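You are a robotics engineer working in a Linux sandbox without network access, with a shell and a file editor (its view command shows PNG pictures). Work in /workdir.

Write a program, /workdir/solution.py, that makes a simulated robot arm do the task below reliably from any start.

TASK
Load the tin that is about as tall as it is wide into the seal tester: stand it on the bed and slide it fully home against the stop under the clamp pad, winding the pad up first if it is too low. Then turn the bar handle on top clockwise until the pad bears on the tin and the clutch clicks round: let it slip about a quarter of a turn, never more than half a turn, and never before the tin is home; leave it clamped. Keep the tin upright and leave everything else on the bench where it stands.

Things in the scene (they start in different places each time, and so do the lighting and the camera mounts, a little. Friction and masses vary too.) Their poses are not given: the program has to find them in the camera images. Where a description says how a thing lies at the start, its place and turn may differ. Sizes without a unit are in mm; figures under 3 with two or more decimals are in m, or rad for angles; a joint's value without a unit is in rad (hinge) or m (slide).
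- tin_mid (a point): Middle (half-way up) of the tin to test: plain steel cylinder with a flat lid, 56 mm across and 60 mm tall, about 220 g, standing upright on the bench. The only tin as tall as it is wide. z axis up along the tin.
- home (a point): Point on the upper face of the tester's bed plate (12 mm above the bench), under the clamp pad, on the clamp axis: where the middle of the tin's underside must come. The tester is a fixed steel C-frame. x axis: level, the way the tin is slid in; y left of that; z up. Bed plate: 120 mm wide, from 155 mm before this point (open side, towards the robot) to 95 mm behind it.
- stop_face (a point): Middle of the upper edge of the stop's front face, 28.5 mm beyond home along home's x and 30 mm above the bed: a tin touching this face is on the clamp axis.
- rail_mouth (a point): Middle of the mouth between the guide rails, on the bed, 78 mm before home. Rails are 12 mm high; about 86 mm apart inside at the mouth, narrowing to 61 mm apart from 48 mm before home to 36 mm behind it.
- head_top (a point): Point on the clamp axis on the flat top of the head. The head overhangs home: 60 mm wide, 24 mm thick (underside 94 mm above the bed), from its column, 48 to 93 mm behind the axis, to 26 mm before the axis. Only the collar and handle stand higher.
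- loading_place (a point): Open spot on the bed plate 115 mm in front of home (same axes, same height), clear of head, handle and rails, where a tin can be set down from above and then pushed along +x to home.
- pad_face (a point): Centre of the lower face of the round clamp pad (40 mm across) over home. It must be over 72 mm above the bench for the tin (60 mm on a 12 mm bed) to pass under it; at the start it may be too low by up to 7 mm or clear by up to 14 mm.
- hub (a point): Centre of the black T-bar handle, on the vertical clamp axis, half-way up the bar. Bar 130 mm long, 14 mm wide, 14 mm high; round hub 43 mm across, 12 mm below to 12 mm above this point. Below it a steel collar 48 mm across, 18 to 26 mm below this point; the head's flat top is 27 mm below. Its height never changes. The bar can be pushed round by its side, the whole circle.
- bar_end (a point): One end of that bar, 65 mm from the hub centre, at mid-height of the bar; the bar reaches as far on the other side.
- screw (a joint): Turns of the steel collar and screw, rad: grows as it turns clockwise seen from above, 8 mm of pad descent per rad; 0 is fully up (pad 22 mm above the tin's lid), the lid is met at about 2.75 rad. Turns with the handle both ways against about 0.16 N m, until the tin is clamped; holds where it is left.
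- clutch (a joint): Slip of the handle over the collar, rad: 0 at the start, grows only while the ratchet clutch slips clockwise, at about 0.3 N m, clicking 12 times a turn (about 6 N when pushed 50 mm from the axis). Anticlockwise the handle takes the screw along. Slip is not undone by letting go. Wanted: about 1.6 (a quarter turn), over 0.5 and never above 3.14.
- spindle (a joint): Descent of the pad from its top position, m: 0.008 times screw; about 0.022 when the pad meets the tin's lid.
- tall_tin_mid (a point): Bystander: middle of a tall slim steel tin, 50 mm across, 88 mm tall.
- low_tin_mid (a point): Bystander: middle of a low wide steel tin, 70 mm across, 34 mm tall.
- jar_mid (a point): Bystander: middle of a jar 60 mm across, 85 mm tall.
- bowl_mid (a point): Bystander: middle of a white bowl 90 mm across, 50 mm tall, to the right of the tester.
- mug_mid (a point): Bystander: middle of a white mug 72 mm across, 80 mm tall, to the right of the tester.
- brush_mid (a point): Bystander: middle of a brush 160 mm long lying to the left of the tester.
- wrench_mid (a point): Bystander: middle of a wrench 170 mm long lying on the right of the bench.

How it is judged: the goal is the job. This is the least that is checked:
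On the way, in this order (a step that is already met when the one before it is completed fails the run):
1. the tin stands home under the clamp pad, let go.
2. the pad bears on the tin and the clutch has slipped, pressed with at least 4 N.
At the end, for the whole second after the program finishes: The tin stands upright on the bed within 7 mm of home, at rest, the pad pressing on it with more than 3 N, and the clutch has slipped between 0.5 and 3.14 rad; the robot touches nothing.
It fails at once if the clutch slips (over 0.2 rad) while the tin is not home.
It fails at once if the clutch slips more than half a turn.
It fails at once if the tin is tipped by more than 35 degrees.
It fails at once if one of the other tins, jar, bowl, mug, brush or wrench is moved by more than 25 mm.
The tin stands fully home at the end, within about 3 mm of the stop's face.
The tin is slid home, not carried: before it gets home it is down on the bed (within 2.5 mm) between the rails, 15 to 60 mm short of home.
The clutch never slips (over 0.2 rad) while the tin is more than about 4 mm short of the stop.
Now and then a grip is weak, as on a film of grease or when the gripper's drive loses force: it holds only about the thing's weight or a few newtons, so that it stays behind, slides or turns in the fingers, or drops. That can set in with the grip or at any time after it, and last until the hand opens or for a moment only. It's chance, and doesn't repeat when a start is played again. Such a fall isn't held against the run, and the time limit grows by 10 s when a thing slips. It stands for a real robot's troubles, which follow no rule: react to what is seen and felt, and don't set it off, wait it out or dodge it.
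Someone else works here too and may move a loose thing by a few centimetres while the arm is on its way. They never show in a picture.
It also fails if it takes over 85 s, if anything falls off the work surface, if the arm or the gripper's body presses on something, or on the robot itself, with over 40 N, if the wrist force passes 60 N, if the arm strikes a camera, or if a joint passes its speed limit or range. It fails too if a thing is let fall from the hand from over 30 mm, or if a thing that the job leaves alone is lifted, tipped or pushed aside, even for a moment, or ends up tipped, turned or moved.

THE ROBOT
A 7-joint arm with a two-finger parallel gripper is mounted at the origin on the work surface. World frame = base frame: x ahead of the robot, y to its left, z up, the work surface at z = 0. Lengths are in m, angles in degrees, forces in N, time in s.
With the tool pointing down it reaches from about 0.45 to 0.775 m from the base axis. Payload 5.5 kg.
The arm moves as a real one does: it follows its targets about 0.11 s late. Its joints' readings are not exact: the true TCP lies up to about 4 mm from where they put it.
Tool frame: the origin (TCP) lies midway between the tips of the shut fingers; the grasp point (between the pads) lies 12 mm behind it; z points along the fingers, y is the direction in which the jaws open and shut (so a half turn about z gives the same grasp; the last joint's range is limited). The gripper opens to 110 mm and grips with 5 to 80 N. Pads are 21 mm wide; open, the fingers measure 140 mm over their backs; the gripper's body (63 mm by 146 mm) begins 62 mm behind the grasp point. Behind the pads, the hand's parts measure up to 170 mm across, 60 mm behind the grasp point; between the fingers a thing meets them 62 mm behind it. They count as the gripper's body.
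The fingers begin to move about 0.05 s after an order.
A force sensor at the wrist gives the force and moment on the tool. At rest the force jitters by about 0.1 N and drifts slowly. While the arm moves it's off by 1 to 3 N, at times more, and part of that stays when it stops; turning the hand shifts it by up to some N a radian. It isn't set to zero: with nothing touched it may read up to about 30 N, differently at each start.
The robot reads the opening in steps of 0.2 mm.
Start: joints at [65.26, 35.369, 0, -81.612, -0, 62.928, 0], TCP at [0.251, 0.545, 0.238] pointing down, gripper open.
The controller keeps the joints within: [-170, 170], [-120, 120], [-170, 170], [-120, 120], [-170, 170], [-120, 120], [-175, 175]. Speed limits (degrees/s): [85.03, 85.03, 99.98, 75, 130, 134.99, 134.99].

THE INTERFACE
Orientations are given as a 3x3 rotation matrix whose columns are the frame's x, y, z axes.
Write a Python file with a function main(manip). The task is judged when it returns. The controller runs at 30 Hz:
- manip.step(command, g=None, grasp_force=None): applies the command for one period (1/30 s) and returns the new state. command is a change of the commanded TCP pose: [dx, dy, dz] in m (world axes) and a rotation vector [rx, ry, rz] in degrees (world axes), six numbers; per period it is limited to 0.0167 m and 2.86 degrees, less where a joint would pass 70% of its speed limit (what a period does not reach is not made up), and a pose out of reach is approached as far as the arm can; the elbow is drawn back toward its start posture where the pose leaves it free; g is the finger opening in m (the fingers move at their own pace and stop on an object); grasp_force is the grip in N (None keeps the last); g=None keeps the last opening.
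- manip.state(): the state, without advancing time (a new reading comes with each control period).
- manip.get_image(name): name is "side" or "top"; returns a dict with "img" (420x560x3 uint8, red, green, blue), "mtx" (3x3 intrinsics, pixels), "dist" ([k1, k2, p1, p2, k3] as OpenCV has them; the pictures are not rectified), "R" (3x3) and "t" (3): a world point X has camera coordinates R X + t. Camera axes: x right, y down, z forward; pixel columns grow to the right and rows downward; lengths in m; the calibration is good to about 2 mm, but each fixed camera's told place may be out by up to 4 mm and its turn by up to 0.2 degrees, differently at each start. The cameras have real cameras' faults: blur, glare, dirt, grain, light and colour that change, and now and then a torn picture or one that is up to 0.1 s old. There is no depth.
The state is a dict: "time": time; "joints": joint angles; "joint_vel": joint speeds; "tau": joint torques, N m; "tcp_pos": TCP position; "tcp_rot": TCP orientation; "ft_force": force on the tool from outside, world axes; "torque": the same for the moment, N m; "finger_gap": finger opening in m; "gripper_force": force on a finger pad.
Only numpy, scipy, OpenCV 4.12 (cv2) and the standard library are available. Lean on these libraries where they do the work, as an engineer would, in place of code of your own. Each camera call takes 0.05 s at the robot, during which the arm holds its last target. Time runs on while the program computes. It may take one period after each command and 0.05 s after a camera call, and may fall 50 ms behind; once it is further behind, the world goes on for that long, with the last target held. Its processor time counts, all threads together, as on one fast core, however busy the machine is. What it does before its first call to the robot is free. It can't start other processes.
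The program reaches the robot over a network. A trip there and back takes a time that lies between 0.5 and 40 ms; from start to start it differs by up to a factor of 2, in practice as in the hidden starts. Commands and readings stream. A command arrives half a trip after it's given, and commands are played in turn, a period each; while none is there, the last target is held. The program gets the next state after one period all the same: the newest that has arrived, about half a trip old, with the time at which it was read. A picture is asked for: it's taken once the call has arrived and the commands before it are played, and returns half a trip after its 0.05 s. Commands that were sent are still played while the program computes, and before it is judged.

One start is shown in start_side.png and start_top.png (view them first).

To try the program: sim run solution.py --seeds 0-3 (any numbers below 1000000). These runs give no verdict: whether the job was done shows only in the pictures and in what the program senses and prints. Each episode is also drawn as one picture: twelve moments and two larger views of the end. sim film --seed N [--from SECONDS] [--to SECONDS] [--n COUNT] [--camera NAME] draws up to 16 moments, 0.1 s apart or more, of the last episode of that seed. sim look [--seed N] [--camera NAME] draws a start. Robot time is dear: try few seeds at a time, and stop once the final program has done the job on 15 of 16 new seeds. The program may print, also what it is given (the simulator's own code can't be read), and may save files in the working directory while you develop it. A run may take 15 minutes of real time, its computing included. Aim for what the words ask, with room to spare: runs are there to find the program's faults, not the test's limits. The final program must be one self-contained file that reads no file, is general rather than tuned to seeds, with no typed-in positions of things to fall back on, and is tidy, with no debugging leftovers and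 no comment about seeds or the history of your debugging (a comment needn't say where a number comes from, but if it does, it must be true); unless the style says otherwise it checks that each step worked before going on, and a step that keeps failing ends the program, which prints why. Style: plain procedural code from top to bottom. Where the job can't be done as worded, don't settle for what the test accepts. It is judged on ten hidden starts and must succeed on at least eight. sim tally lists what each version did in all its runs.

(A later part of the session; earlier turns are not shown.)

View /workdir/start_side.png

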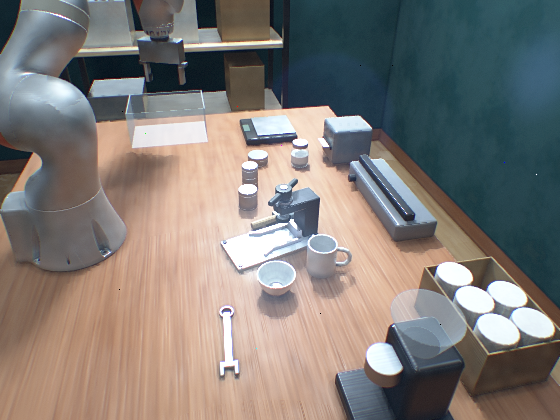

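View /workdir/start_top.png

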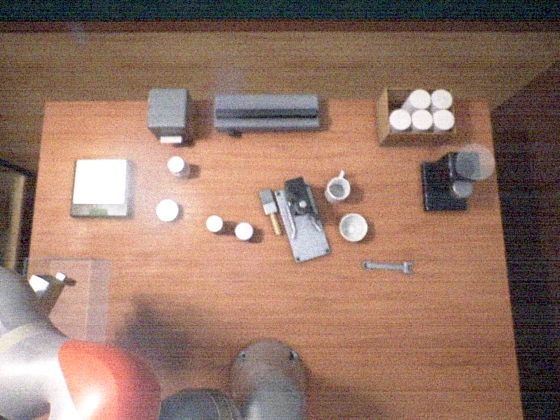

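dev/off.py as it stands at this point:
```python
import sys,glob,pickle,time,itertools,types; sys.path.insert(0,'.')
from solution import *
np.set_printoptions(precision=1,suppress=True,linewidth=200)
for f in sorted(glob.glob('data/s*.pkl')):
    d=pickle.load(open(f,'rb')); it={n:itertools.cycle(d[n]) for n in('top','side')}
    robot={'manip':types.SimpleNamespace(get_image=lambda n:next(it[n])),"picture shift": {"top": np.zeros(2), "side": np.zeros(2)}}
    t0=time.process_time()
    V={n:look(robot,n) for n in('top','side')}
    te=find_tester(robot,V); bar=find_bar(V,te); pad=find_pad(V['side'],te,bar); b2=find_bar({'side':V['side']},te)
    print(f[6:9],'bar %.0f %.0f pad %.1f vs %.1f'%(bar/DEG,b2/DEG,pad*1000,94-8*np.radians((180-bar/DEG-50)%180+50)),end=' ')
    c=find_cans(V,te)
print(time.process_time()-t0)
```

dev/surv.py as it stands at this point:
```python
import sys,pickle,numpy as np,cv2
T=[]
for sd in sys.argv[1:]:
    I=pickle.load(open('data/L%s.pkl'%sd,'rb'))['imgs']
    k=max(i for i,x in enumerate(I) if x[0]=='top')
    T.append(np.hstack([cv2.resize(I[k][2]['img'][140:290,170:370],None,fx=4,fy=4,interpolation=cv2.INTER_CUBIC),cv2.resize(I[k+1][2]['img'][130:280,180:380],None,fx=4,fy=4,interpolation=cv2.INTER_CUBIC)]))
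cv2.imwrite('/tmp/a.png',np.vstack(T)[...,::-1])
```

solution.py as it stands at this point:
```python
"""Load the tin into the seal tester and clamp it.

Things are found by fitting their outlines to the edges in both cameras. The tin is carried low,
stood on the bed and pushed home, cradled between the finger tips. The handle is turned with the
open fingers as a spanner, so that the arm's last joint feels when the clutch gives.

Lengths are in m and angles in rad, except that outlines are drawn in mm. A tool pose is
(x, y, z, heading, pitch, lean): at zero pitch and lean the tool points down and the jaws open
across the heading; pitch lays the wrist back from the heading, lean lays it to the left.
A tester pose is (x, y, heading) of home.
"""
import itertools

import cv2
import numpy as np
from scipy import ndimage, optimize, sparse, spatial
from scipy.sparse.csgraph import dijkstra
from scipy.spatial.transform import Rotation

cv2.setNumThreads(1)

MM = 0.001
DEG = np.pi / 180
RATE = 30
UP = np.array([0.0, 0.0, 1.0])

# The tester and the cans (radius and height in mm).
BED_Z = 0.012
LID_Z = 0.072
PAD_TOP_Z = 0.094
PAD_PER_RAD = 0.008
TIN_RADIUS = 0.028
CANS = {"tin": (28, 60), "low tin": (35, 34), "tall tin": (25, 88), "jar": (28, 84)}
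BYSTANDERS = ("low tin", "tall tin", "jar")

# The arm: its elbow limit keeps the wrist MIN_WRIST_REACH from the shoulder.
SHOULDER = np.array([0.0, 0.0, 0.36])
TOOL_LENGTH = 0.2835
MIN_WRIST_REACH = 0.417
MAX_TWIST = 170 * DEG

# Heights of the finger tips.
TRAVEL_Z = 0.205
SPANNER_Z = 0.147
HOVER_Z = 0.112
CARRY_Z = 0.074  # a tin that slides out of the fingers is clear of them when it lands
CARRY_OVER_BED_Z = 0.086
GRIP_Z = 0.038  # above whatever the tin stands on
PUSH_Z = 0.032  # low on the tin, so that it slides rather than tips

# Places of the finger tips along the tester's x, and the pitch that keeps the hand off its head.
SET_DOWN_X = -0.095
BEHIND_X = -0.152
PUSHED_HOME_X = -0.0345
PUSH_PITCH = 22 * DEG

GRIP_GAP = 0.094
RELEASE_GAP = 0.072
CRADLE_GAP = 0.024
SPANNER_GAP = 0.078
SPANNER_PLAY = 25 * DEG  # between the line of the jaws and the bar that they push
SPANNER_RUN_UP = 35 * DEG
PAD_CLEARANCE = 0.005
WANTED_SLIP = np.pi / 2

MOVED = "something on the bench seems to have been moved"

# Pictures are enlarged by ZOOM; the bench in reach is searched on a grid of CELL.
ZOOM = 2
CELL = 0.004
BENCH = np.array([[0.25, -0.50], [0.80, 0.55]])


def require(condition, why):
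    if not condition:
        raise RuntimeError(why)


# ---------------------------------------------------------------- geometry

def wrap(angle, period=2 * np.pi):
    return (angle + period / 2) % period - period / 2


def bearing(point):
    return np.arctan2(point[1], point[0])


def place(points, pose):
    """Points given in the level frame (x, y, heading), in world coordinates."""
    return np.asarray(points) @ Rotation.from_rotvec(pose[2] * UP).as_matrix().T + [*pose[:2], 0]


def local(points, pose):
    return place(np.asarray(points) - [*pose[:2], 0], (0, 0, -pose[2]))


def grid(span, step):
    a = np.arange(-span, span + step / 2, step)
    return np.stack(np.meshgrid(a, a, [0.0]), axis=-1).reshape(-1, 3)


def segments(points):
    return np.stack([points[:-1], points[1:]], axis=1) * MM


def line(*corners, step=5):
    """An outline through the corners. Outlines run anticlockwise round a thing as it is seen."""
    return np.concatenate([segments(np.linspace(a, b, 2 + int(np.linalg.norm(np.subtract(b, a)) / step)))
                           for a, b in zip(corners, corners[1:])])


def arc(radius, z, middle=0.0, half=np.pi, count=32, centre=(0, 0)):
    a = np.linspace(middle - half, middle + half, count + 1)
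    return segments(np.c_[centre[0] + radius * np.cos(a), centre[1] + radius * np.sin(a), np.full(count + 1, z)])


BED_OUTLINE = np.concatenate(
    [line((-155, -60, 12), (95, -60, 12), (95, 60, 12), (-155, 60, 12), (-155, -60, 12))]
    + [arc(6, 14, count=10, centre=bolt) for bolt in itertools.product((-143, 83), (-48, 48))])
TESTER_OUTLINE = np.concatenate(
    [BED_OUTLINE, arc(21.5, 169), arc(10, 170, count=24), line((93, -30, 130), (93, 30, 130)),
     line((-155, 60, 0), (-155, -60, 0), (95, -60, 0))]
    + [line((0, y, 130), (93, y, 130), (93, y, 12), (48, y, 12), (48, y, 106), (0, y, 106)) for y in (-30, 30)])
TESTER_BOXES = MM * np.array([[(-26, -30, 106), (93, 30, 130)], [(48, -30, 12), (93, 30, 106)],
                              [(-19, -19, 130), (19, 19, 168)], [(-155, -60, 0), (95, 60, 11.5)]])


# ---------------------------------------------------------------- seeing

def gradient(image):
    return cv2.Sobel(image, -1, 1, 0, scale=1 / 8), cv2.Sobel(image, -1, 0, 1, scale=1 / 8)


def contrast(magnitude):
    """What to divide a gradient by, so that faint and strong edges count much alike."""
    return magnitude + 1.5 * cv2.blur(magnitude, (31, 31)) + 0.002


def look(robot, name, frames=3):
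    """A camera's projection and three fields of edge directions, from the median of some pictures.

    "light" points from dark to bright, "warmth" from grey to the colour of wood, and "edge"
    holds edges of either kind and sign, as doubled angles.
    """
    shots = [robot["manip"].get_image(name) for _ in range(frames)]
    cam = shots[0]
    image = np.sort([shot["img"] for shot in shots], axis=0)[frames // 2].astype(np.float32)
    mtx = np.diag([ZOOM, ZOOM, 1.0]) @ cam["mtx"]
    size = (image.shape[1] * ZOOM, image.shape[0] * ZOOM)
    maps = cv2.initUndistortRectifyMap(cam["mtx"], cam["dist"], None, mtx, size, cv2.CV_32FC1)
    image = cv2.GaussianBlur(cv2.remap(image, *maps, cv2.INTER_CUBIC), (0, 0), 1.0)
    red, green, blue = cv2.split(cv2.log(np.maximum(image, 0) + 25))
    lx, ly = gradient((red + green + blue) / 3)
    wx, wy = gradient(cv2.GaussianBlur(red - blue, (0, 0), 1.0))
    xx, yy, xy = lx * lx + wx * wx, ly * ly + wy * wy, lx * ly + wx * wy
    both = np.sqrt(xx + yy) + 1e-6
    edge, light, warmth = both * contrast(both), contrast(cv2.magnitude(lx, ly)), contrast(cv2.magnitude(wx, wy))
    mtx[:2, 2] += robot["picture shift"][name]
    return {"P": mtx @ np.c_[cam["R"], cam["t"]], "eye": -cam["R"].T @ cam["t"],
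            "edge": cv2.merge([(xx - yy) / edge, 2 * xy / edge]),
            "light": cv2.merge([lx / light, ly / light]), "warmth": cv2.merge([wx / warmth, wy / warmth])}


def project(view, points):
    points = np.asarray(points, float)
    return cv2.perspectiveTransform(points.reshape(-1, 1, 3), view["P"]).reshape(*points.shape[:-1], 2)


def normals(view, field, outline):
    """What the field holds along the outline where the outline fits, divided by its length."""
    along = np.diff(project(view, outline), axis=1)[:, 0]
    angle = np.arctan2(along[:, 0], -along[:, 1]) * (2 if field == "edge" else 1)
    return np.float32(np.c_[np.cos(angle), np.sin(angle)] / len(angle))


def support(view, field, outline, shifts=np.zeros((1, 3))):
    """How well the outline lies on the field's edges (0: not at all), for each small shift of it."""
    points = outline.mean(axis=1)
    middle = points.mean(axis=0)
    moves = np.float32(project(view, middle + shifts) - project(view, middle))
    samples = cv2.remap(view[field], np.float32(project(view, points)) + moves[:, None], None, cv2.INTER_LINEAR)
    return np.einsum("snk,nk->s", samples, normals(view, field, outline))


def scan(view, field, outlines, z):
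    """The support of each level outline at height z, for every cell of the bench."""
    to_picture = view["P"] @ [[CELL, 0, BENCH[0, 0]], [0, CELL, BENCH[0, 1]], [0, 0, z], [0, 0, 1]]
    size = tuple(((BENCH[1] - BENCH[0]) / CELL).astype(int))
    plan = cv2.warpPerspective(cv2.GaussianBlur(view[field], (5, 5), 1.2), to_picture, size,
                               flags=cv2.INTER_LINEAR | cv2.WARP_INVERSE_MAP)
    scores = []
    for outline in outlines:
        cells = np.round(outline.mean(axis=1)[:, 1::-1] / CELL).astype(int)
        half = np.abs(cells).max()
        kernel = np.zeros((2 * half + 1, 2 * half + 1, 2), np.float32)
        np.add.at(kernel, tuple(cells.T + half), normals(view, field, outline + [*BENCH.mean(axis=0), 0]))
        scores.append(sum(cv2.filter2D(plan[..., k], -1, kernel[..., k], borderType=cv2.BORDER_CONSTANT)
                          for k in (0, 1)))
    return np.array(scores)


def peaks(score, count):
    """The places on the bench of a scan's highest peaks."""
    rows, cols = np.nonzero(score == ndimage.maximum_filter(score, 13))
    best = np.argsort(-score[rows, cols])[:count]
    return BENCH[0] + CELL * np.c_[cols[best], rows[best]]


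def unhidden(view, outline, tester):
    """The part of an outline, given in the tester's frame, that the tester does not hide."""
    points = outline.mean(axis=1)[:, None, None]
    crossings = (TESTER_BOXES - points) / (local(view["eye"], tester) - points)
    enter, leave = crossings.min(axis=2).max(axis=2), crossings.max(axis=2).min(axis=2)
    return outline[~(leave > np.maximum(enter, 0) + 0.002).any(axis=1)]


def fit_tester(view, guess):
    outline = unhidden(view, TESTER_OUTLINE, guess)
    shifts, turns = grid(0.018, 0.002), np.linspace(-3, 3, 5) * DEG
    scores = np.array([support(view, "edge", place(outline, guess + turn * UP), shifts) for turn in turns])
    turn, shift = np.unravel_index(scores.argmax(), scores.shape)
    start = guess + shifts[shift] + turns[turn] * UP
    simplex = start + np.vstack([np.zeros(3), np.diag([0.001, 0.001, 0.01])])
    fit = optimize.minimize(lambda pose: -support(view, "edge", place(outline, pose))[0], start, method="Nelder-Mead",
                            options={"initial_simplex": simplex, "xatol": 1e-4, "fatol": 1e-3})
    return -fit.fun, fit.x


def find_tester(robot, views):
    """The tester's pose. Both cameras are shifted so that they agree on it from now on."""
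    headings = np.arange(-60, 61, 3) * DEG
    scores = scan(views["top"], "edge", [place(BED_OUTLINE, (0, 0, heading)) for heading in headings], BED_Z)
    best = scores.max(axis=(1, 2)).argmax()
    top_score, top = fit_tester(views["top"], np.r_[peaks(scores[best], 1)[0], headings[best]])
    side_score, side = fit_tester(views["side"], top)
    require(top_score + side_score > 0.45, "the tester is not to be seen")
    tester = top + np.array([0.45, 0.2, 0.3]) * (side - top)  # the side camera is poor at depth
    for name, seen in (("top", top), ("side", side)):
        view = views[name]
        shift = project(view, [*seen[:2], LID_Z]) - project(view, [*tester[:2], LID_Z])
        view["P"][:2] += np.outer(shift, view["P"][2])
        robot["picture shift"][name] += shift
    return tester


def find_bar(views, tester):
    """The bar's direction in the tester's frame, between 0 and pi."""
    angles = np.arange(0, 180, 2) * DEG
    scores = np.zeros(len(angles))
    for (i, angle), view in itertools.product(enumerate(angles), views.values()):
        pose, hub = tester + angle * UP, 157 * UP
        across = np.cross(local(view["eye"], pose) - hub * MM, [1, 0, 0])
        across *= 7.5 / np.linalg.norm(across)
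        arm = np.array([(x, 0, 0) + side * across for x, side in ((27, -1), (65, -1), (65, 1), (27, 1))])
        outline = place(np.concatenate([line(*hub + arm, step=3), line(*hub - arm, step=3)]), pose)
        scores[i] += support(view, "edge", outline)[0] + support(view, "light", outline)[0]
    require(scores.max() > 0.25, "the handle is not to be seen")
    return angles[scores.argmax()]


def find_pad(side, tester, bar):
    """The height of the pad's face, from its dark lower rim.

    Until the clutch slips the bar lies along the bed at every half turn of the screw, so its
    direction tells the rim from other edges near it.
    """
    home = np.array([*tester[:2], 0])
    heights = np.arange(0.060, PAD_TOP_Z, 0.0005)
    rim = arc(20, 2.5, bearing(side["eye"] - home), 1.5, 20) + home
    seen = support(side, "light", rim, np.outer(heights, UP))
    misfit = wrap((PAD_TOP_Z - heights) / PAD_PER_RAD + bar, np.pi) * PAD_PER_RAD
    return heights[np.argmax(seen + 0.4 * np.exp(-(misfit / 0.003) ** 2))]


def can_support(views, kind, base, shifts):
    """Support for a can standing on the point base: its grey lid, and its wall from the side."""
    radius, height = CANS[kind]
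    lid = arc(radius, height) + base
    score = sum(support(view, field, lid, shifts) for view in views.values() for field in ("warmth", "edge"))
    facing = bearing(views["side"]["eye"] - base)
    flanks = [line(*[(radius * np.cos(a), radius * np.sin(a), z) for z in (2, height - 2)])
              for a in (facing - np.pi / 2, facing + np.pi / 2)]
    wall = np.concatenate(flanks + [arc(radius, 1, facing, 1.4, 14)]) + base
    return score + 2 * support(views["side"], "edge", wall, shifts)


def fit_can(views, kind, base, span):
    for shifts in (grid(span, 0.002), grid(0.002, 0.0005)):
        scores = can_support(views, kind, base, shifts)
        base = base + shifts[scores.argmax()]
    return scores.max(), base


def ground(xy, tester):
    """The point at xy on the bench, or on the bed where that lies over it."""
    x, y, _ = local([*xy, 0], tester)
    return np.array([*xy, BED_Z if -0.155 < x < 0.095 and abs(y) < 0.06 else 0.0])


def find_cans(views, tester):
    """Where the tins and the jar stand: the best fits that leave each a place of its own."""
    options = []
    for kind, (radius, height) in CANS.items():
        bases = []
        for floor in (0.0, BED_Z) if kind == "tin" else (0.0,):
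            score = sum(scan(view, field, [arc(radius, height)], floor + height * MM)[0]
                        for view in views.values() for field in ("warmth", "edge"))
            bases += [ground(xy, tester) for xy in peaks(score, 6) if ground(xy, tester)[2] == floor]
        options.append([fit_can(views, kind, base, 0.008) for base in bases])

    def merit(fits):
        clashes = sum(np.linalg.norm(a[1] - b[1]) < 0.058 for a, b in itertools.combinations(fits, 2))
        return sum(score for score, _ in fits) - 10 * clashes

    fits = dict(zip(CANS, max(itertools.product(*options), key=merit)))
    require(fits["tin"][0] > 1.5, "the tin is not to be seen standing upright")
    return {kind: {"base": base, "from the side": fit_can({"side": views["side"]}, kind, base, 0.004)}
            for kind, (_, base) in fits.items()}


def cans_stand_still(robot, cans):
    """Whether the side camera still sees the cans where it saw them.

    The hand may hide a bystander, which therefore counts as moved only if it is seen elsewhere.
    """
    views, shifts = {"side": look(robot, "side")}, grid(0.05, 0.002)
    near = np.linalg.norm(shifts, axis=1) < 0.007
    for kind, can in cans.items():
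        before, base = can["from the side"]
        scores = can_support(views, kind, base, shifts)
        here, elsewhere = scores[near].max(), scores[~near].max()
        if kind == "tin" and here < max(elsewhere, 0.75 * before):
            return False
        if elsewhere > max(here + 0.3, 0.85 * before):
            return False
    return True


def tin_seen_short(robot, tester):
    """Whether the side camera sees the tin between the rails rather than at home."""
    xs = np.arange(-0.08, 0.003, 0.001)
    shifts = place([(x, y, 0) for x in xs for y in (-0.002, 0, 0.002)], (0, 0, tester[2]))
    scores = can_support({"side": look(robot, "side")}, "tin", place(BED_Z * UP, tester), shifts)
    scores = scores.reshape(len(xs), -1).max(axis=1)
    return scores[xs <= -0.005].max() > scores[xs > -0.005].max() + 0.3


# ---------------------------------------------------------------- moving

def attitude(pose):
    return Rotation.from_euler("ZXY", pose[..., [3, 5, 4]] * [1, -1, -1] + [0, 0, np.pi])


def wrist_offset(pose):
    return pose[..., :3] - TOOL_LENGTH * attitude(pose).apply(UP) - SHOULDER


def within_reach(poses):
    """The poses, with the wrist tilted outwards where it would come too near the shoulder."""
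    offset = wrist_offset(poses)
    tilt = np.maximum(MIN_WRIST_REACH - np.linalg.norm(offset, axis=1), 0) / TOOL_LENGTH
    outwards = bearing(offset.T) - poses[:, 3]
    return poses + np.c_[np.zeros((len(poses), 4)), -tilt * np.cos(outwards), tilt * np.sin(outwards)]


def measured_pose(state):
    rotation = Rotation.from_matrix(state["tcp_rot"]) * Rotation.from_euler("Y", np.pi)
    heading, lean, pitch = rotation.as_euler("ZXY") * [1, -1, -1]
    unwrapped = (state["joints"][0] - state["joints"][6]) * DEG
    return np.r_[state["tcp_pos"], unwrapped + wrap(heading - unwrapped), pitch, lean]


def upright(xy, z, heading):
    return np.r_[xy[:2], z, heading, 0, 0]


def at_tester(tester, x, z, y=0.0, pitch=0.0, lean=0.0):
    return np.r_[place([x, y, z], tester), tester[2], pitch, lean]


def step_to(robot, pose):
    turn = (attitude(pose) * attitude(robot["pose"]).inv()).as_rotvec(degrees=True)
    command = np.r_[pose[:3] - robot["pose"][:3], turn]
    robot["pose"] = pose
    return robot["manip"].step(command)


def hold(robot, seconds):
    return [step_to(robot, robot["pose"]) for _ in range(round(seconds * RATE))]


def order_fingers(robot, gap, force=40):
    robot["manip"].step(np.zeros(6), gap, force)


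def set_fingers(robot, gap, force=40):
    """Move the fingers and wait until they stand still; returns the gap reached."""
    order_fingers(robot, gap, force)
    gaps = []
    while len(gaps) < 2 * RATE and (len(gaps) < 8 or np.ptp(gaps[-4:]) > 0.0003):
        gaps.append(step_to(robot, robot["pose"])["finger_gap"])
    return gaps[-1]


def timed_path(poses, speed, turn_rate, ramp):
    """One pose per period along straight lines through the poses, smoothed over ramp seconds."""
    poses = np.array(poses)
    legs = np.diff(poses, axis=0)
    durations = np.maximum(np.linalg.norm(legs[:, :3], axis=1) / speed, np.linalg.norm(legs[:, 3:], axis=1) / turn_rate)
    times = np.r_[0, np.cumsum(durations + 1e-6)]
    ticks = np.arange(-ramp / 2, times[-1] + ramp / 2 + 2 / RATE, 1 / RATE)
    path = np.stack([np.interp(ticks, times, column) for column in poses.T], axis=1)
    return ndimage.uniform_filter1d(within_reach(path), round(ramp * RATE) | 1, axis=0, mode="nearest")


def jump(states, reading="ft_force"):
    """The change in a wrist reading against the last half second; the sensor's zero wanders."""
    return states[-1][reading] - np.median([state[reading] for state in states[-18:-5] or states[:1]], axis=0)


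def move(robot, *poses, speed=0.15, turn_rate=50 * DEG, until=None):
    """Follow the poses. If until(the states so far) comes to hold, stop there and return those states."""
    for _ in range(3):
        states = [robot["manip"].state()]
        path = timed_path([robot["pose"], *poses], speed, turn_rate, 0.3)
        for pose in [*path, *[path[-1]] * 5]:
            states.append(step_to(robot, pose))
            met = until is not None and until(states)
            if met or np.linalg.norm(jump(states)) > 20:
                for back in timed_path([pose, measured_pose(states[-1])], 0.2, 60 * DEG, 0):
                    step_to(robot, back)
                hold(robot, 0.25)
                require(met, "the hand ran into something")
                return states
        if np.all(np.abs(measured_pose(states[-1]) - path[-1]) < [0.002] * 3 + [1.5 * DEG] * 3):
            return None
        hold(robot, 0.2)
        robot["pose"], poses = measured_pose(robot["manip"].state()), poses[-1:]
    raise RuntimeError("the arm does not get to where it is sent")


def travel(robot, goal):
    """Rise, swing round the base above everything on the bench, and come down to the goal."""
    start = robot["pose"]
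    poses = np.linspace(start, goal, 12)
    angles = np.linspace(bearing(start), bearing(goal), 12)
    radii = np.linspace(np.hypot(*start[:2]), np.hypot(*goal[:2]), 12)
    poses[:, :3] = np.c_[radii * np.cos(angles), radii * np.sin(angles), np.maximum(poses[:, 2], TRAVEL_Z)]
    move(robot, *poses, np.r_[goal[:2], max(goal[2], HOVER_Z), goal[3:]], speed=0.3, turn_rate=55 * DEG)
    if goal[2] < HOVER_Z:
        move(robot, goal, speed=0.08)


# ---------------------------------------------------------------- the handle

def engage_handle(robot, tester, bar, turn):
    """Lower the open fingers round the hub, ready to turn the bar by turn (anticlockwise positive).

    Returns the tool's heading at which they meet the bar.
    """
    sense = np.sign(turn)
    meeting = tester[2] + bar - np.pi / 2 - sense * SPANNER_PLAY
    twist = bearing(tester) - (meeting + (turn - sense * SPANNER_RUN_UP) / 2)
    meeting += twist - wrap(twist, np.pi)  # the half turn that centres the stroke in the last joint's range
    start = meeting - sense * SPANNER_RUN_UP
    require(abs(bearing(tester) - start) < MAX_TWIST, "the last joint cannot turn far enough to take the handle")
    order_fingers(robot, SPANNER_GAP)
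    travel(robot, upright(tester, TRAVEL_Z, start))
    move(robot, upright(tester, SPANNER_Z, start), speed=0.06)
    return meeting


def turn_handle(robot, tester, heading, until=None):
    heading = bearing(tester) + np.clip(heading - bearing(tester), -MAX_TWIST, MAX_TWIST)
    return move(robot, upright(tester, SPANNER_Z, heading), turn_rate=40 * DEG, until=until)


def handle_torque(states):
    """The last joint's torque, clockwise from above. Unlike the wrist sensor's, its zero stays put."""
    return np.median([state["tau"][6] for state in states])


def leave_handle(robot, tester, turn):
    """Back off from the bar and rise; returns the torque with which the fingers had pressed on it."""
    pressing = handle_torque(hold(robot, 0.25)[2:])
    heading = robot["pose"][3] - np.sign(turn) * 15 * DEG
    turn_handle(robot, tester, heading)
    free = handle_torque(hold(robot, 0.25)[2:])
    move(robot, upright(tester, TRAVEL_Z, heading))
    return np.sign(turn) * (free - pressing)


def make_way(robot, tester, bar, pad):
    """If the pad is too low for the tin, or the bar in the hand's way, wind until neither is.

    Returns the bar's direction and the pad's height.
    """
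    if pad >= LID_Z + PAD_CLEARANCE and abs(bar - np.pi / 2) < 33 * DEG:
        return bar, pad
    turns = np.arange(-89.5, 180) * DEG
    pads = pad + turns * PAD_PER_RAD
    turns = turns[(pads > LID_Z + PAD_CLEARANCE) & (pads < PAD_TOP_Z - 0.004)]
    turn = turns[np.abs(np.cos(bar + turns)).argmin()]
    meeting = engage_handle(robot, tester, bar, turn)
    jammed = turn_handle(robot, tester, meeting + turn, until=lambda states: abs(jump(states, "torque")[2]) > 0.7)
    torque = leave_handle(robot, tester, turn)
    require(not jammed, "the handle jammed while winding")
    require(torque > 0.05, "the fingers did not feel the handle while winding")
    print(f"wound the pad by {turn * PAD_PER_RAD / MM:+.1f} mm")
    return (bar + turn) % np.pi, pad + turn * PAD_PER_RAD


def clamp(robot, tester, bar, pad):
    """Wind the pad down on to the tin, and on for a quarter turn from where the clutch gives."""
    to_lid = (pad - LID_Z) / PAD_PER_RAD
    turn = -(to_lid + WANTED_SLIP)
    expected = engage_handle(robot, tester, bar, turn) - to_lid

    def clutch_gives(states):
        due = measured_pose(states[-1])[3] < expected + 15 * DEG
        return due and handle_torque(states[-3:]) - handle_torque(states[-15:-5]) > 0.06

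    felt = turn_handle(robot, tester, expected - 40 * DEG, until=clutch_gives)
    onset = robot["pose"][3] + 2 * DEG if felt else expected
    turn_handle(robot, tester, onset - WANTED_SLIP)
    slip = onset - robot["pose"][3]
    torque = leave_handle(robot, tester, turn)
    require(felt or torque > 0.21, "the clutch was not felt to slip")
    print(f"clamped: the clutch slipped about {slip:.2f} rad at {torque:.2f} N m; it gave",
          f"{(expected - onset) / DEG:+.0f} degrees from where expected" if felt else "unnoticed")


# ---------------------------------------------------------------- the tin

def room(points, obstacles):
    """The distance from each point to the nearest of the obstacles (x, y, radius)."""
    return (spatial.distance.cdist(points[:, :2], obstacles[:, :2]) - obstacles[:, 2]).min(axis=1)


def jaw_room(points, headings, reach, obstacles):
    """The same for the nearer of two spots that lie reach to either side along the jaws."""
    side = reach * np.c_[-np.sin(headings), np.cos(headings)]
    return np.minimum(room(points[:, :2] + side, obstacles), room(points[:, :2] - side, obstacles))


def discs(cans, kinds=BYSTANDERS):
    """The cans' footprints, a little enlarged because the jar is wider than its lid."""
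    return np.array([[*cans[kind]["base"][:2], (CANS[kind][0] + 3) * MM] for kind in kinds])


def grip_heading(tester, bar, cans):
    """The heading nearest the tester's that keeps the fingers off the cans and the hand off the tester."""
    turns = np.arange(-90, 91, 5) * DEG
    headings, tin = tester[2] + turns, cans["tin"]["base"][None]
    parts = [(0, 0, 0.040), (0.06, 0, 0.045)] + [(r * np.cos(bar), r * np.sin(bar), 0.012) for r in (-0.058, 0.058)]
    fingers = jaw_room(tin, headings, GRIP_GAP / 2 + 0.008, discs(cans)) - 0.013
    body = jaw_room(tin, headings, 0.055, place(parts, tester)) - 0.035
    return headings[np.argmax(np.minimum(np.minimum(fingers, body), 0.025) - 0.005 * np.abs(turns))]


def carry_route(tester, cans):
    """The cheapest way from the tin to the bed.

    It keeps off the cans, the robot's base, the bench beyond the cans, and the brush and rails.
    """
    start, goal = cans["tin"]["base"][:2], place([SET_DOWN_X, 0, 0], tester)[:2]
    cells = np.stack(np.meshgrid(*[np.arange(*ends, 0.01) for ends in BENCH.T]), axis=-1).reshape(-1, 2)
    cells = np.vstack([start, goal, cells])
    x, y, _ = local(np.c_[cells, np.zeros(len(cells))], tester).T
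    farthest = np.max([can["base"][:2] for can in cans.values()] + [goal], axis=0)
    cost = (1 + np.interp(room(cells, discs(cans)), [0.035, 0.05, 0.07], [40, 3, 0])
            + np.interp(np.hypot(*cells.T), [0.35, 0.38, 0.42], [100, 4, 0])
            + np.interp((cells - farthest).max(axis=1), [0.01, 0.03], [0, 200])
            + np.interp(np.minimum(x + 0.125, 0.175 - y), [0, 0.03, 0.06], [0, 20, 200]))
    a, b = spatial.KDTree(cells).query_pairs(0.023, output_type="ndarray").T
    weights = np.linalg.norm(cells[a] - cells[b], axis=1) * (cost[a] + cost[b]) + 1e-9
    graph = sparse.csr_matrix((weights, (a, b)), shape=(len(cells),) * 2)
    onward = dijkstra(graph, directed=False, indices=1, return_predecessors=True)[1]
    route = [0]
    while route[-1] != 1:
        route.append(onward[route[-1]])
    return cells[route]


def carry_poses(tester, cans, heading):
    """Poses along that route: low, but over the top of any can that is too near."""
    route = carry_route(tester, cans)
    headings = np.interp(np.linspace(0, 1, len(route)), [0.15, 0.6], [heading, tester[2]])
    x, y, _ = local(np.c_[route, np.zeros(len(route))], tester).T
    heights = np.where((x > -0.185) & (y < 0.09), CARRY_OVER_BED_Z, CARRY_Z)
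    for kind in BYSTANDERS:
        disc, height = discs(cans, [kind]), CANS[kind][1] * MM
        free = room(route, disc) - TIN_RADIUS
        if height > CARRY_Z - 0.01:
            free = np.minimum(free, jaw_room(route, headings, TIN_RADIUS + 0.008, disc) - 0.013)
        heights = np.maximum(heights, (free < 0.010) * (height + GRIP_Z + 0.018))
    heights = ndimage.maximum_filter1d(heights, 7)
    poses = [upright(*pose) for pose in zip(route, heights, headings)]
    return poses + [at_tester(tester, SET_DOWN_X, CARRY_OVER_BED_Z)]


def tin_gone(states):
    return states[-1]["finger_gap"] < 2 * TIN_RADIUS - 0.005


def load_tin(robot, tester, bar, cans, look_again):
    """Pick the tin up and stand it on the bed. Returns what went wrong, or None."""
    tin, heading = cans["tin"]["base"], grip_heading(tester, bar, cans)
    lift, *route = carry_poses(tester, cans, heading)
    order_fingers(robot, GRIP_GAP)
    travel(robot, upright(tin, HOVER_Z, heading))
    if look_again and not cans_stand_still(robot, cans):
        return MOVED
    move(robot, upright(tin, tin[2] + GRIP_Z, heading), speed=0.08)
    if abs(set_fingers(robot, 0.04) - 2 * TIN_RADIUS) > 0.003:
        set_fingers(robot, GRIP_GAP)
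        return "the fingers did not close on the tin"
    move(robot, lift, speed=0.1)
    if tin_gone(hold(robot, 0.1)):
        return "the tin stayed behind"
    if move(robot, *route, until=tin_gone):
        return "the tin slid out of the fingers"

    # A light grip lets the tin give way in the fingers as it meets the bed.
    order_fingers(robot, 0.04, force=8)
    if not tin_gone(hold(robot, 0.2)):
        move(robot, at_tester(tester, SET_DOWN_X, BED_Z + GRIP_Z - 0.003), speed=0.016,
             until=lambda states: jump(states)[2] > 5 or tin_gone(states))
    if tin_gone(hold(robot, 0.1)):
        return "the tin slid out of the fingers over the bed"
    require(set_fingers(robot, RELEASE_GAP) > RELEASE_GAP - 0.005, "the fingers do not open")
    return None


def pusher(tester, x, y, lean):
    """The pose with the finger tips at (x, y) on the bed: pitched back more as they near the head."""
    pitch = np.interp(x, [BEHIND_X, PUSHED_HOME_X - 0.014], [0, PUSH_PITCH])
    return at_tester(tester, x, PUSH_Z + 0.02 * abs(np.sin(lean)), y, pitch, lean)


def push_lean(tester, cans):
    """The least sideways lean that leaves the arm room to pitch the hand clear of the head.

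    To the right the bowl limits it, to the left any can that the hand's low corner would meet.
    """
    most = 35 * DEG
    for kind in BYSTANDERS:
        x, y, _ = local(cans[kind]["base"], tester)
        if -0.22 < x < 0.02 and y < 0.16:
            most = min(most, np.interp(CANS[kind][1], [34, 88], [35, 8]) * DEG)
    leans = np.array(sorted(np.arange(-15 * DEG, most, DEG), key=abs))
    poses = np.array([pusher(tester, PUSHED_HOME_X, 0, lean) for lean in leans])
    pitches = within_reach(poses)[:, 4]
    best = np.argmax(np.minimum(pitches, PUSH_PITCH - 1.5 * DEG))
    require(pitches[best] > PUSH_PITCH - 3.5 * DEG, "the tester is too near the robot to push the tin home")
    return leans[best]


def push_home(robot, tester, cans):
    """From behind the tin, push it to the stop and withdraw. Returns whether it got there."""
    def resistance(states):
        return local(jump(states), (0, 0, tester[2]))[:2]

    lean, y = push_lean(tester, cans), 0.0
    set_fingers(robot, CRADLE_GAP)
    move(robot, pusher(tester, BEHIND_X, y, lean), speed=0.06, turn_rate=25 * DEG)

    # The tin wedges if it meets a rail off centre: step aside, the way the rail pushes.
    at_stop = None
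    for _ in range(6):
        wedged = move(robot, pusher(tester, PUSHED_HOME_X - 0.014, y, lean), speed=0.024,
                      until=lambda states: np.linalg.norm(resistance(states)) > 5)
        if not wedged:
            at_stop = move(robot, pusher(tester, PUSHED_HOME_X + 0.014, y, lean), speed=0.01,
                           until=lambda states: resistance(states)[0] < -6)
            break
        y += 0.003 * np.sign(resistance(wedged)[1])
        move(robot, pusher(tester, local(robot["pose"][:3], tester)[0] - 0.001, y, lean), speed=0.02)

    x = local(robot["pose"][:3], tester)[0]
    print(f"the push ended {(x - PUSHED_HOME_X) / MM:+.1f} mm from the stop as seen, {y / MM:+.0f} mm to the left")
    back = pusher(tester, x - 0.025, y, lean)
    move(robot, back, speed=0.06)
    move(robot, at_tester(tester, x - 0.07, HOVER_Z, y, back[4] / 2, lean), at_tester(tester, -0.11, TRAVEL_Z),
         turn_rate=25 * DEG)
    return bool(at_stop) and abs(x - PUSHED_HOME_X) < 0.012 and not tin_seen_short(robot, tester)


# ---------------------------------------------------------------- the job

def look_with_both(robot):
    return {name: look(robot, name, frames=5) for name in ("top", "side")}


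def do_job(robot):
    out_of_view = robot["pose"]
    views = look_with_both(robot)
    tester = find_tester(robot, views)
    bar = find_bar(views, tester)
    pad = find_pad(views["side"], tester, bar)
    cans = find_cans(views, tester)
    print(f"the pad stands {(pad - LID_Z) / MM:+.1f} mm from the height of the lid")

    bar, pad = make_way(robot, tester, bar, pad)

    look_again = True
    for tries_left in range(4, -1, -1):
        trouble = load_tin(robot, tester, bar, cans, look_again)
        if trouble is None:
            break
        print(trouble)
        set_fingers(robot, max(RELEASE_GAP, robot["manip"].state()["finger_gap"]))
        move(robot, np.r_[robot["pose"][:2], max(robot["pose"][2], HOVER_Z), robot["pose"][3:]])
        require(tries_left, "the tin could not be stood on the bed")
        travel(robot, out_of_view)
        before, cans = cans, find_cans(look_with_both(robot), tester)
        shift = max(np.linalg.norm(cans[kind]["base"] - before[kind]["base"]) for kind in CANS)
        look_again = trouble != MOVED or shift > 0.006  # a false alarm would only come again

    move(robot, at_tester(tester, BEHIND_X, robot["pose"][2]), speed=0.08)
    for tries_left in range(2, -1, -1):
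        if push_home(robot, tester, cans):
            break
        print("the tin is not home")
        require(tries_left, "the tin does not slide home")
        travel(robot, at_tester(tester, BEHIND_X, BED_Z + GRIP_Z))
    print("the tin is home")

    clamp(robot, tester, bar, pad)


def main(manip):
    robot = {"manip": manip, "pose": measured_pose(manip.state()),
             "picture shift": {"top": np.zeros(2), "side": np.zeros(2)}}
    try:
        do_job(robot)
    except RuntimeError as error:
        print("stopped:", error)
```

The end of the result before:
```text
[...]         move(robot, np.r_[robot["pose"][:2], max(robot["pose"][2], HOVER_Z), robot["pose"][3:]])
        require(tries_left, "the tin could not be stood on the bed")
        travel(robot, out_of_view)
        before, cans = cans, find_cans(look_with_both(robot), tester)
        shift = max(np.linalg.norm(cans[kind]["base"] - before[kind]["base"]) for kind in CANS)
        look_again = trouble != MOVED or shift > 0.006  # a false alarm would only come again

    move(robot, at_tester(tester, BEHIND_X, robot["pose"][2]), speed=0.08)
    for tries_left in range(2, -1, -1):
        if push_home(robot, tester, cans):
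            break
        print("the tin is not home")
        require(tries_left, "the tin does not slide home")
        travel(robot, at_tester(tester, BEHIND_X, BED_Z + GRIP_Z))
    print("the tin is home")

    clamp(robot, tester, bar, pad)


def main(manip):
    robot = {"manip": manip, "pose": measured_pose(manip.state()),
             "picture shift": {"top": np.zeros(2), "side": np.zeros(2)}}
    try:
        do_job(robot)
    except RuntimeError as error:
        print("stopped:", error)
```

```bash
cd /workdir; python3 - <<'E'
s=open('solution.py').read()
def rep(a,b):
    global s
    assert s.count(a)==1,a
    s=s.replace(a,b)
rep('heights = np.arange(0.060, PAD_TOP_Z, 0.0005)','heights = LID_Z + np.linspace(*PAD_START_RANGE, 43)')
rep('seen + 0.4 *','seen + 0.5 *')
rep('PAD_PER_RAD = 0.008\n','PAD_START_RANGE = (-0.007, 0.014)  # above the lid\nPAD_PER_RAD = 0.008\n')
rep('Poses along that route:','Poses along the carry route:')
rep('''"""The same for the nearer of two spots that lie reach to either side along the jaws."""''','''"""The room round the tighter of two spots that lie reach to either side along the jaws."""''')
open('solution.py','w').write(s)
E
python3 dev/off.py | awk '{printf "%s", $0}' | fold -w 200; echo; sim run solution.py --seeds 100-107
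```

```text
000 bar 4 4 pad 69.0 vs 69.4 001 bar 76 76 pad 79.5 vs 79.5 002 bar 34 34 pad 74.0 vs 73.6 003 bar 106 106 pad 83.5 vs 83.7 004 bar 32 34 pad 73.5 vs 73.3 005 bar 112 110 pad 84.5 vs 84.5 006 bar 158 
158 pad 66.0 vs 65.8 
seed 100: ran (65.37 s, 1.02 s of it while the program computed)
  peaks (forces smoothed over 0.04 s; joint_speed as a share of its limit): {'wrist_N': 18.43, 'joint_speed': 0.48}
  printed:
    the pad stands -6.0 mm from the height of the lid
    wound the pad by +15.4 mm
    the tin stayed behind
    the push ended +0.8 mm from the stop as seen, +6 mm to the left
    the tin is home
    clamped: the clutch slipped about 1.57 rad at 0.21 N m; it gave -10 degrees from where expected
seed 101: ran (38.68 s, 0.72 s of it while the program computed)
  peaks (forces smoothed over 0.04 s; joint_speed as a share of its limit): {'wrist_N': 11.57, 'joint_speed': 0.35}
  printed:
    the pad stands +8.0 mm from the height of the lid
    the push ended +1.9 mm from the stop as seen, +0 mm to the left
    the tin is home
    clamped: the clutch slipped about 1.57 rad at 0.23 N m; it gave -4 degrees from where expected
seed 102: ran (56.3 s, 0.85 s of it while the program computed)
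  peaks (forces smoothed over 0.04 s; joint_speed as a share of its limit): {'wrist_N': 12.56, 'joint_speed': 0.55}; upsets: ['tin was moved 26 mm at 13.5 s']
  printed:
    the pad stands +0.0 mm from the height of the lid
    wound the pad by +9.6 mm
    something on the bench seems to have been moved
    the push ended -0.8 mm from the stop as seen, +0 mm to the left
    the tin is home
    clamped: the clutch slipped about 1.57 rad at 0.24 N m; it gave -1 degrees from where expected
seed 103: ran (61.53 s, 1.04 s of it while the program computed)
  peaks (forces smoothed over 0.04 s; joint_speed as a share of its limit): {'wrist_N': 15.48, 'joint_speed': 0.32}; upsets: ['tin was moved 18 mm at 3.4 s']
  printed:
    the pad stands -3.5 mm from the height of the lid
    wound the pad by +12.9 mm
    something on the bench seems to have been moved
    the push ended +3.6 mm from the stop as seen, -3 mm to the left
    the tin is home
    clamped: the clutch slipped about 1.57 rad at 0.23 N m; it gave -7 degrees from where expected
seed 104: ran (39.31 s, 0.77 s of it while the program computed)
  peaks (forces smoothed over 0.04 s; joint_speed as a share of its limit): {'wrist_N': 14.66, 'joint_speed': 0.44}
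  printed:
    the pad stands +6.0 mm from the height of the lid
    the push ended +5.2 mm from the stop as seen, +0 mm to the left
    the tin is home
    clamped: the clutch slipped about 1.57 rad at 0.28 N m; it gave +2 degrees from where expected
seed 105: ran (46.58 s, 1.06 s of it while the program computed)
  peaks (forces smoothed over 0.04 s; joint_speed as a share of its limit): {'wrist_N': 13.73, 'joint_speed': 0.45}; upsets: ['tin was moved 29 mm at 3.0 s']
  printed:
    the pad stands +5.5 mm from the height of the lid
    something on the bench seems to have been moved
    the push ended -0.2 mm from the stop as seen, +0 mm to the left
    the tin is home
    clamped: the clutch slipped about 1.57 rad at 0.26 N m; it gave +1 degrees from where expected
seed 106: ran (65.15 s, 0.83 s of it while the program computed)
  peaks (forces smoothed over 0.04 s; joint_speed as a share of its limit): {'wrist_N': 14.86, 'joint_speed': 0.36}
  printed:
    the pad stands -5.5 mm from the height of the lid
    wound the pad by +15.0 mm
    the tin stayed behind
    the push ended +2.2 mm from the stop as seen, +3 mm to the left
    the tin is home
    clamped: the clutch slipped about 1.57 rad at 0.25 N m; it gave -5 degrees from where expected
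seed 107: ran (50.76 s, 0.72 s of it while the program computed)
  peaks (forces smoothed over 0.04 s; joint_speed as a share of its limit): {'wrist_N': 12.78, 'joint_speed': 0.36}
  printed:
    the pad stands +3.5 mm from the height of the lid
    wound the pad by +5.7 mm
    the push ended +7.1 mm from the stop as seen, +3 mm to the left
    the tin is home
    clamped: the clutch slipped about 1.57 rad at 0.24 N m; it gave -1 degrees from where expected
seed 100 drawn, picture: /workdir/pics/film_51_100.png
seed 101 drawn, picture: /workdir/pics/film_51_101.png
seed 102 drawn, picture: /workdir/pics/film_51_102.png
seed 103 drawn, picture: /workdir/pics/film_51_103.png
seed 104 drawn, picture: /workdir/pics/film_51_104.png
seed 105 drawn, picture: /workdir/pics/film_51_105.png
seed 106 drawn, picture: /workdir/pics/film_51_106.png
seed 107 drawn, picture: /workdir/pics/film_51_107.png
8 run
Traceback (most recent call last):
  File "/workdir/dev/off.py", line 9, in <module>
    te=find_tester(robot,V); bar=find_bar(V,te); pad=find_pad(V['side'],te,bar); b2=find_bar({'side':V['side']},te)
                                                                                    ~~~~~~~~^^^^^^^^^^^^^^^^^^^^^^^
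  File "/workdir/solution.py", line 259, in find_bar
    require(scores.max() > 0.25, "the handle is not to be seen")
    ~~~~~~~^^^^^^^^^^^^^^^^^^^^^^^^^^^^^^^^^^^^^^^^^^^^^^^^^^^^^
  File "/workdir/solution.py", line 77, in require
    raise RuntimeError(why)
RuntimeError: the handle is not to be seen
```

```bash
cd /workdir; sim run solution.py --seeds 108-115 | grep -v drawn; sim tally | tail -4; python3 - <<'E'
import cv2,glob,numpy as np
T=[]
for s in range(100,116):
    im=cv2.imread(glob.glob('pics/film_*_%d.png'%s)[-1])
    c=cv2.resize(im[835:1015,830:1030],None,fx=2.4,fy=2.4,interpolation=cv2.INTER_CUBIC); cv2.putText(c,str(s),(5,22),0,.8,(255,0,0),2); T.append(c)
cv2.imwrite('/tmp/a.png',np.vstack([np.hstack(T[i:i+4]) for i in range(0,16,4)]))
E
```

View /tmp/a.png

```text
seed 108: ran (52.48 s, 1.12 s of it while the program computed)
  peaks (forces smoothed over 0.04 s; joint_speed as a share of its limit): {'wrist_N': 11.2, 'joint_speed': 0.37}; upsets: ['tin was moved 27 mm at 2.6 s']
  printed:
    the pad stands +9.0 mm from the height of the lid
    something on the bench seems to have been moved
    something on the bench seems to have been moved
    the push ended -0.4 mm from the stop as seen, +0 mm to the left
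    the tin is home
    clamped: the clutch slipped about 1.57 rad at 0.26 N m; it gave -7 degrees from where expected
seed 109: ran (52.54 s, 0.73 s of it while the program computed)
  peaks (forces smoothed over 0.04 s; joint_speed as a share of its limit): {'wrist_N': 11.44, 'joint_speed': 0.39}
  printed:
    the pad stands +2.0 mm from the height of the lid
    wound the pad by +7.7 mm
    the push ended +1.4 mm from the stop as seen, +6 mm to the left
    the tin is home
    clamped: the clutch slipped about 1.57 rad at 0.22 N m; it gave -10 degrees from where expected
seed 110: ran (42.19 s, 0.85 s of it while the program computed)
  peaks (forces smoothed over 0.04 s; joint_speed as a share of its limit): {'wrist_N': 13.54, 'joint_speed': 0.36}
  printed:
    the pad stands +9.5 mm from the height of the lid
    the push ended +4.4 mm from the stop as seen, +3 mm to the left
    the tin is home
    clamped: the clutch slipped about 1.57 rad at 0.25 N m; it gave -10 degrees from where expected
seed 111: ran (55.04 s, 0.65 s of it while the program computed)
  peaks (forces smoothed over 0.04 s; joint_speed as a share of its limit): {'wrist_N': 13.37, 'joint_speed': 0.35}
  printed:
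    the pad stands -2.0 mm from the height of the lid
    wound the pad by +11.1 mm
    the push ended +2.0 mm from the stop as seen, +9 mm to the left
    the tin is home
    clamped: the clutch slipped about 1.57 rad at 0.23 N m; it gave -4 degrees from where expected
seed 112: ran (41.39 s, 0.38 s of it while the program computed)
  peaks (forces smoothed over 0.04 s; joint_speed as a share of its limit): {'wrist_N': 13.09, 'joint_speed': 0.41}
  printed:
    the pad stands +12.0 mm from the height of the lid
    the push ended -0.1 mm from the stop as seen, +0 mm to the left
    the tin is home
    clamped: the clutch slipped about 1.57 rad at 0.26 N m; it gave -1 degrees from where expected
seed 113: ran (50.83 s, 0.45 s of it while the program computed)
  peaks (forces smoothed over 0.04 s; joint_speed as a share of its limit): {'wrist_N': 14.11, 'joint_speed': 0.35}
  printed:
    the pad stands +4.5 mm from the height of the lid
    wound the pad by +5.1 mm
    the push ended +1.4 mm from the stop as seen, +0 mm to the left
    the tin is home
    clamped: the clutch slipped about 1.57 rad at 0.25 N m; it gave -1 degrees from where expected
seed 114: ran (51.85 s, 0.57 s of it while the program computed)
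  peaks (forces smoothed over 0.04 s; joint_speed as a share of its limit): {'wrist_N': 15.04, 'joint_speed': 0.35}
  printed:
    the pad stands +1.5 mm from the height of the lid
    wound the pad by +8.2 mm
    the push ended +3.7 mm from the stop as seen, +0 mm to the left
    the tin is home
    clamped: the clutch slipped about 1.57 rad at 0.25 N m; it gave -1 degrees from where expected
seed 115: ran (41.53 s, 0.52 s of it while the program computed)
  peaks (forces smoothed over 0.04 s; joint_speed as a share of its limit): {'wrist_N': 12.97, 'joint_speed': 0.35}
  printed:
    the pad stands +13.5 mm from the height of the lid
    the push ended +4.1 mm from the stop as seen, +0 mm to the left
    the tin is home
    clamped: the clutch slipped about 1.57 rad at 0.25 N m; it gave +2 degrees from where expected
8 run
version 7, dev/run_drop_c.py: 1 runs, on seeds 5; peak wrist force 12 N, highest fall 10 mm, largest shift of a thing to be left alone 0 mm
version 8, dev/run_drop_a.py: 1 runs, on seeds 7; peak wrist force 13 N, highest fall 18 mm, largest shift of a thing to be left alone 0 mm
version 9, dev/run_drop_d.py: 1 runs, on seeds 5; peak wrist force 6 N, highest fall 30 mm, largest shift of a thing to be left alone 0 mm
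version 10, solution.py as it stands: 16 runs, on seeds 100-115; peak wrist force 18 N, highest fall 0 mm, largest shift of a thing to be left alone 0 mm
```

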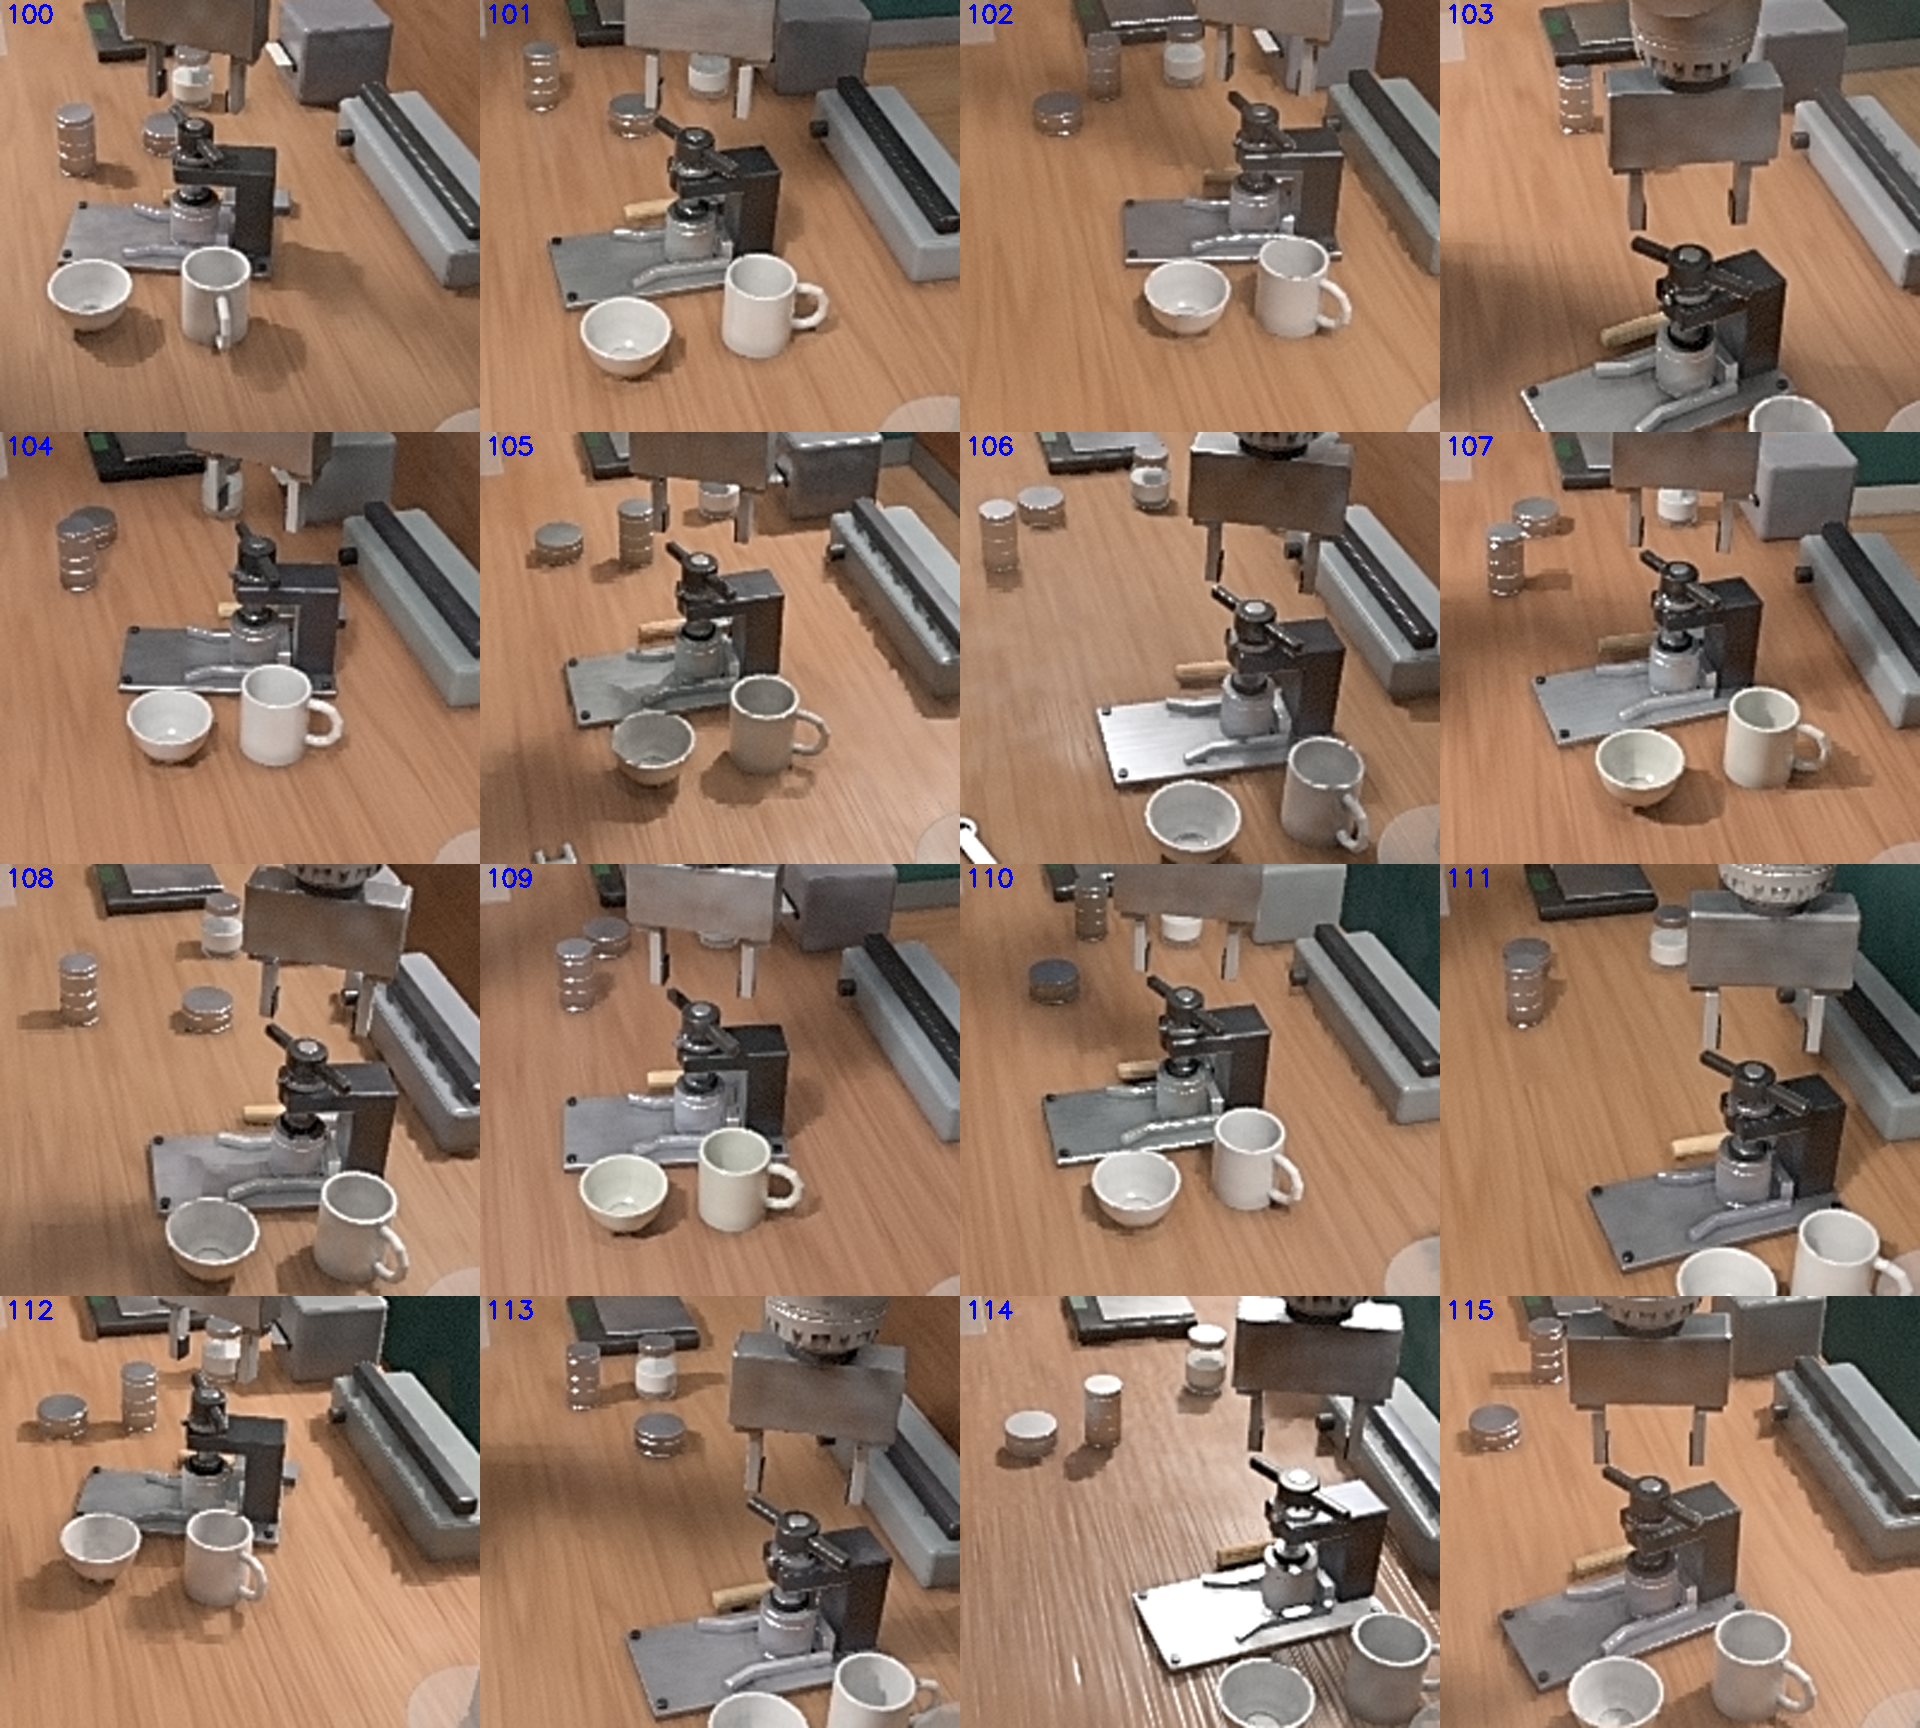

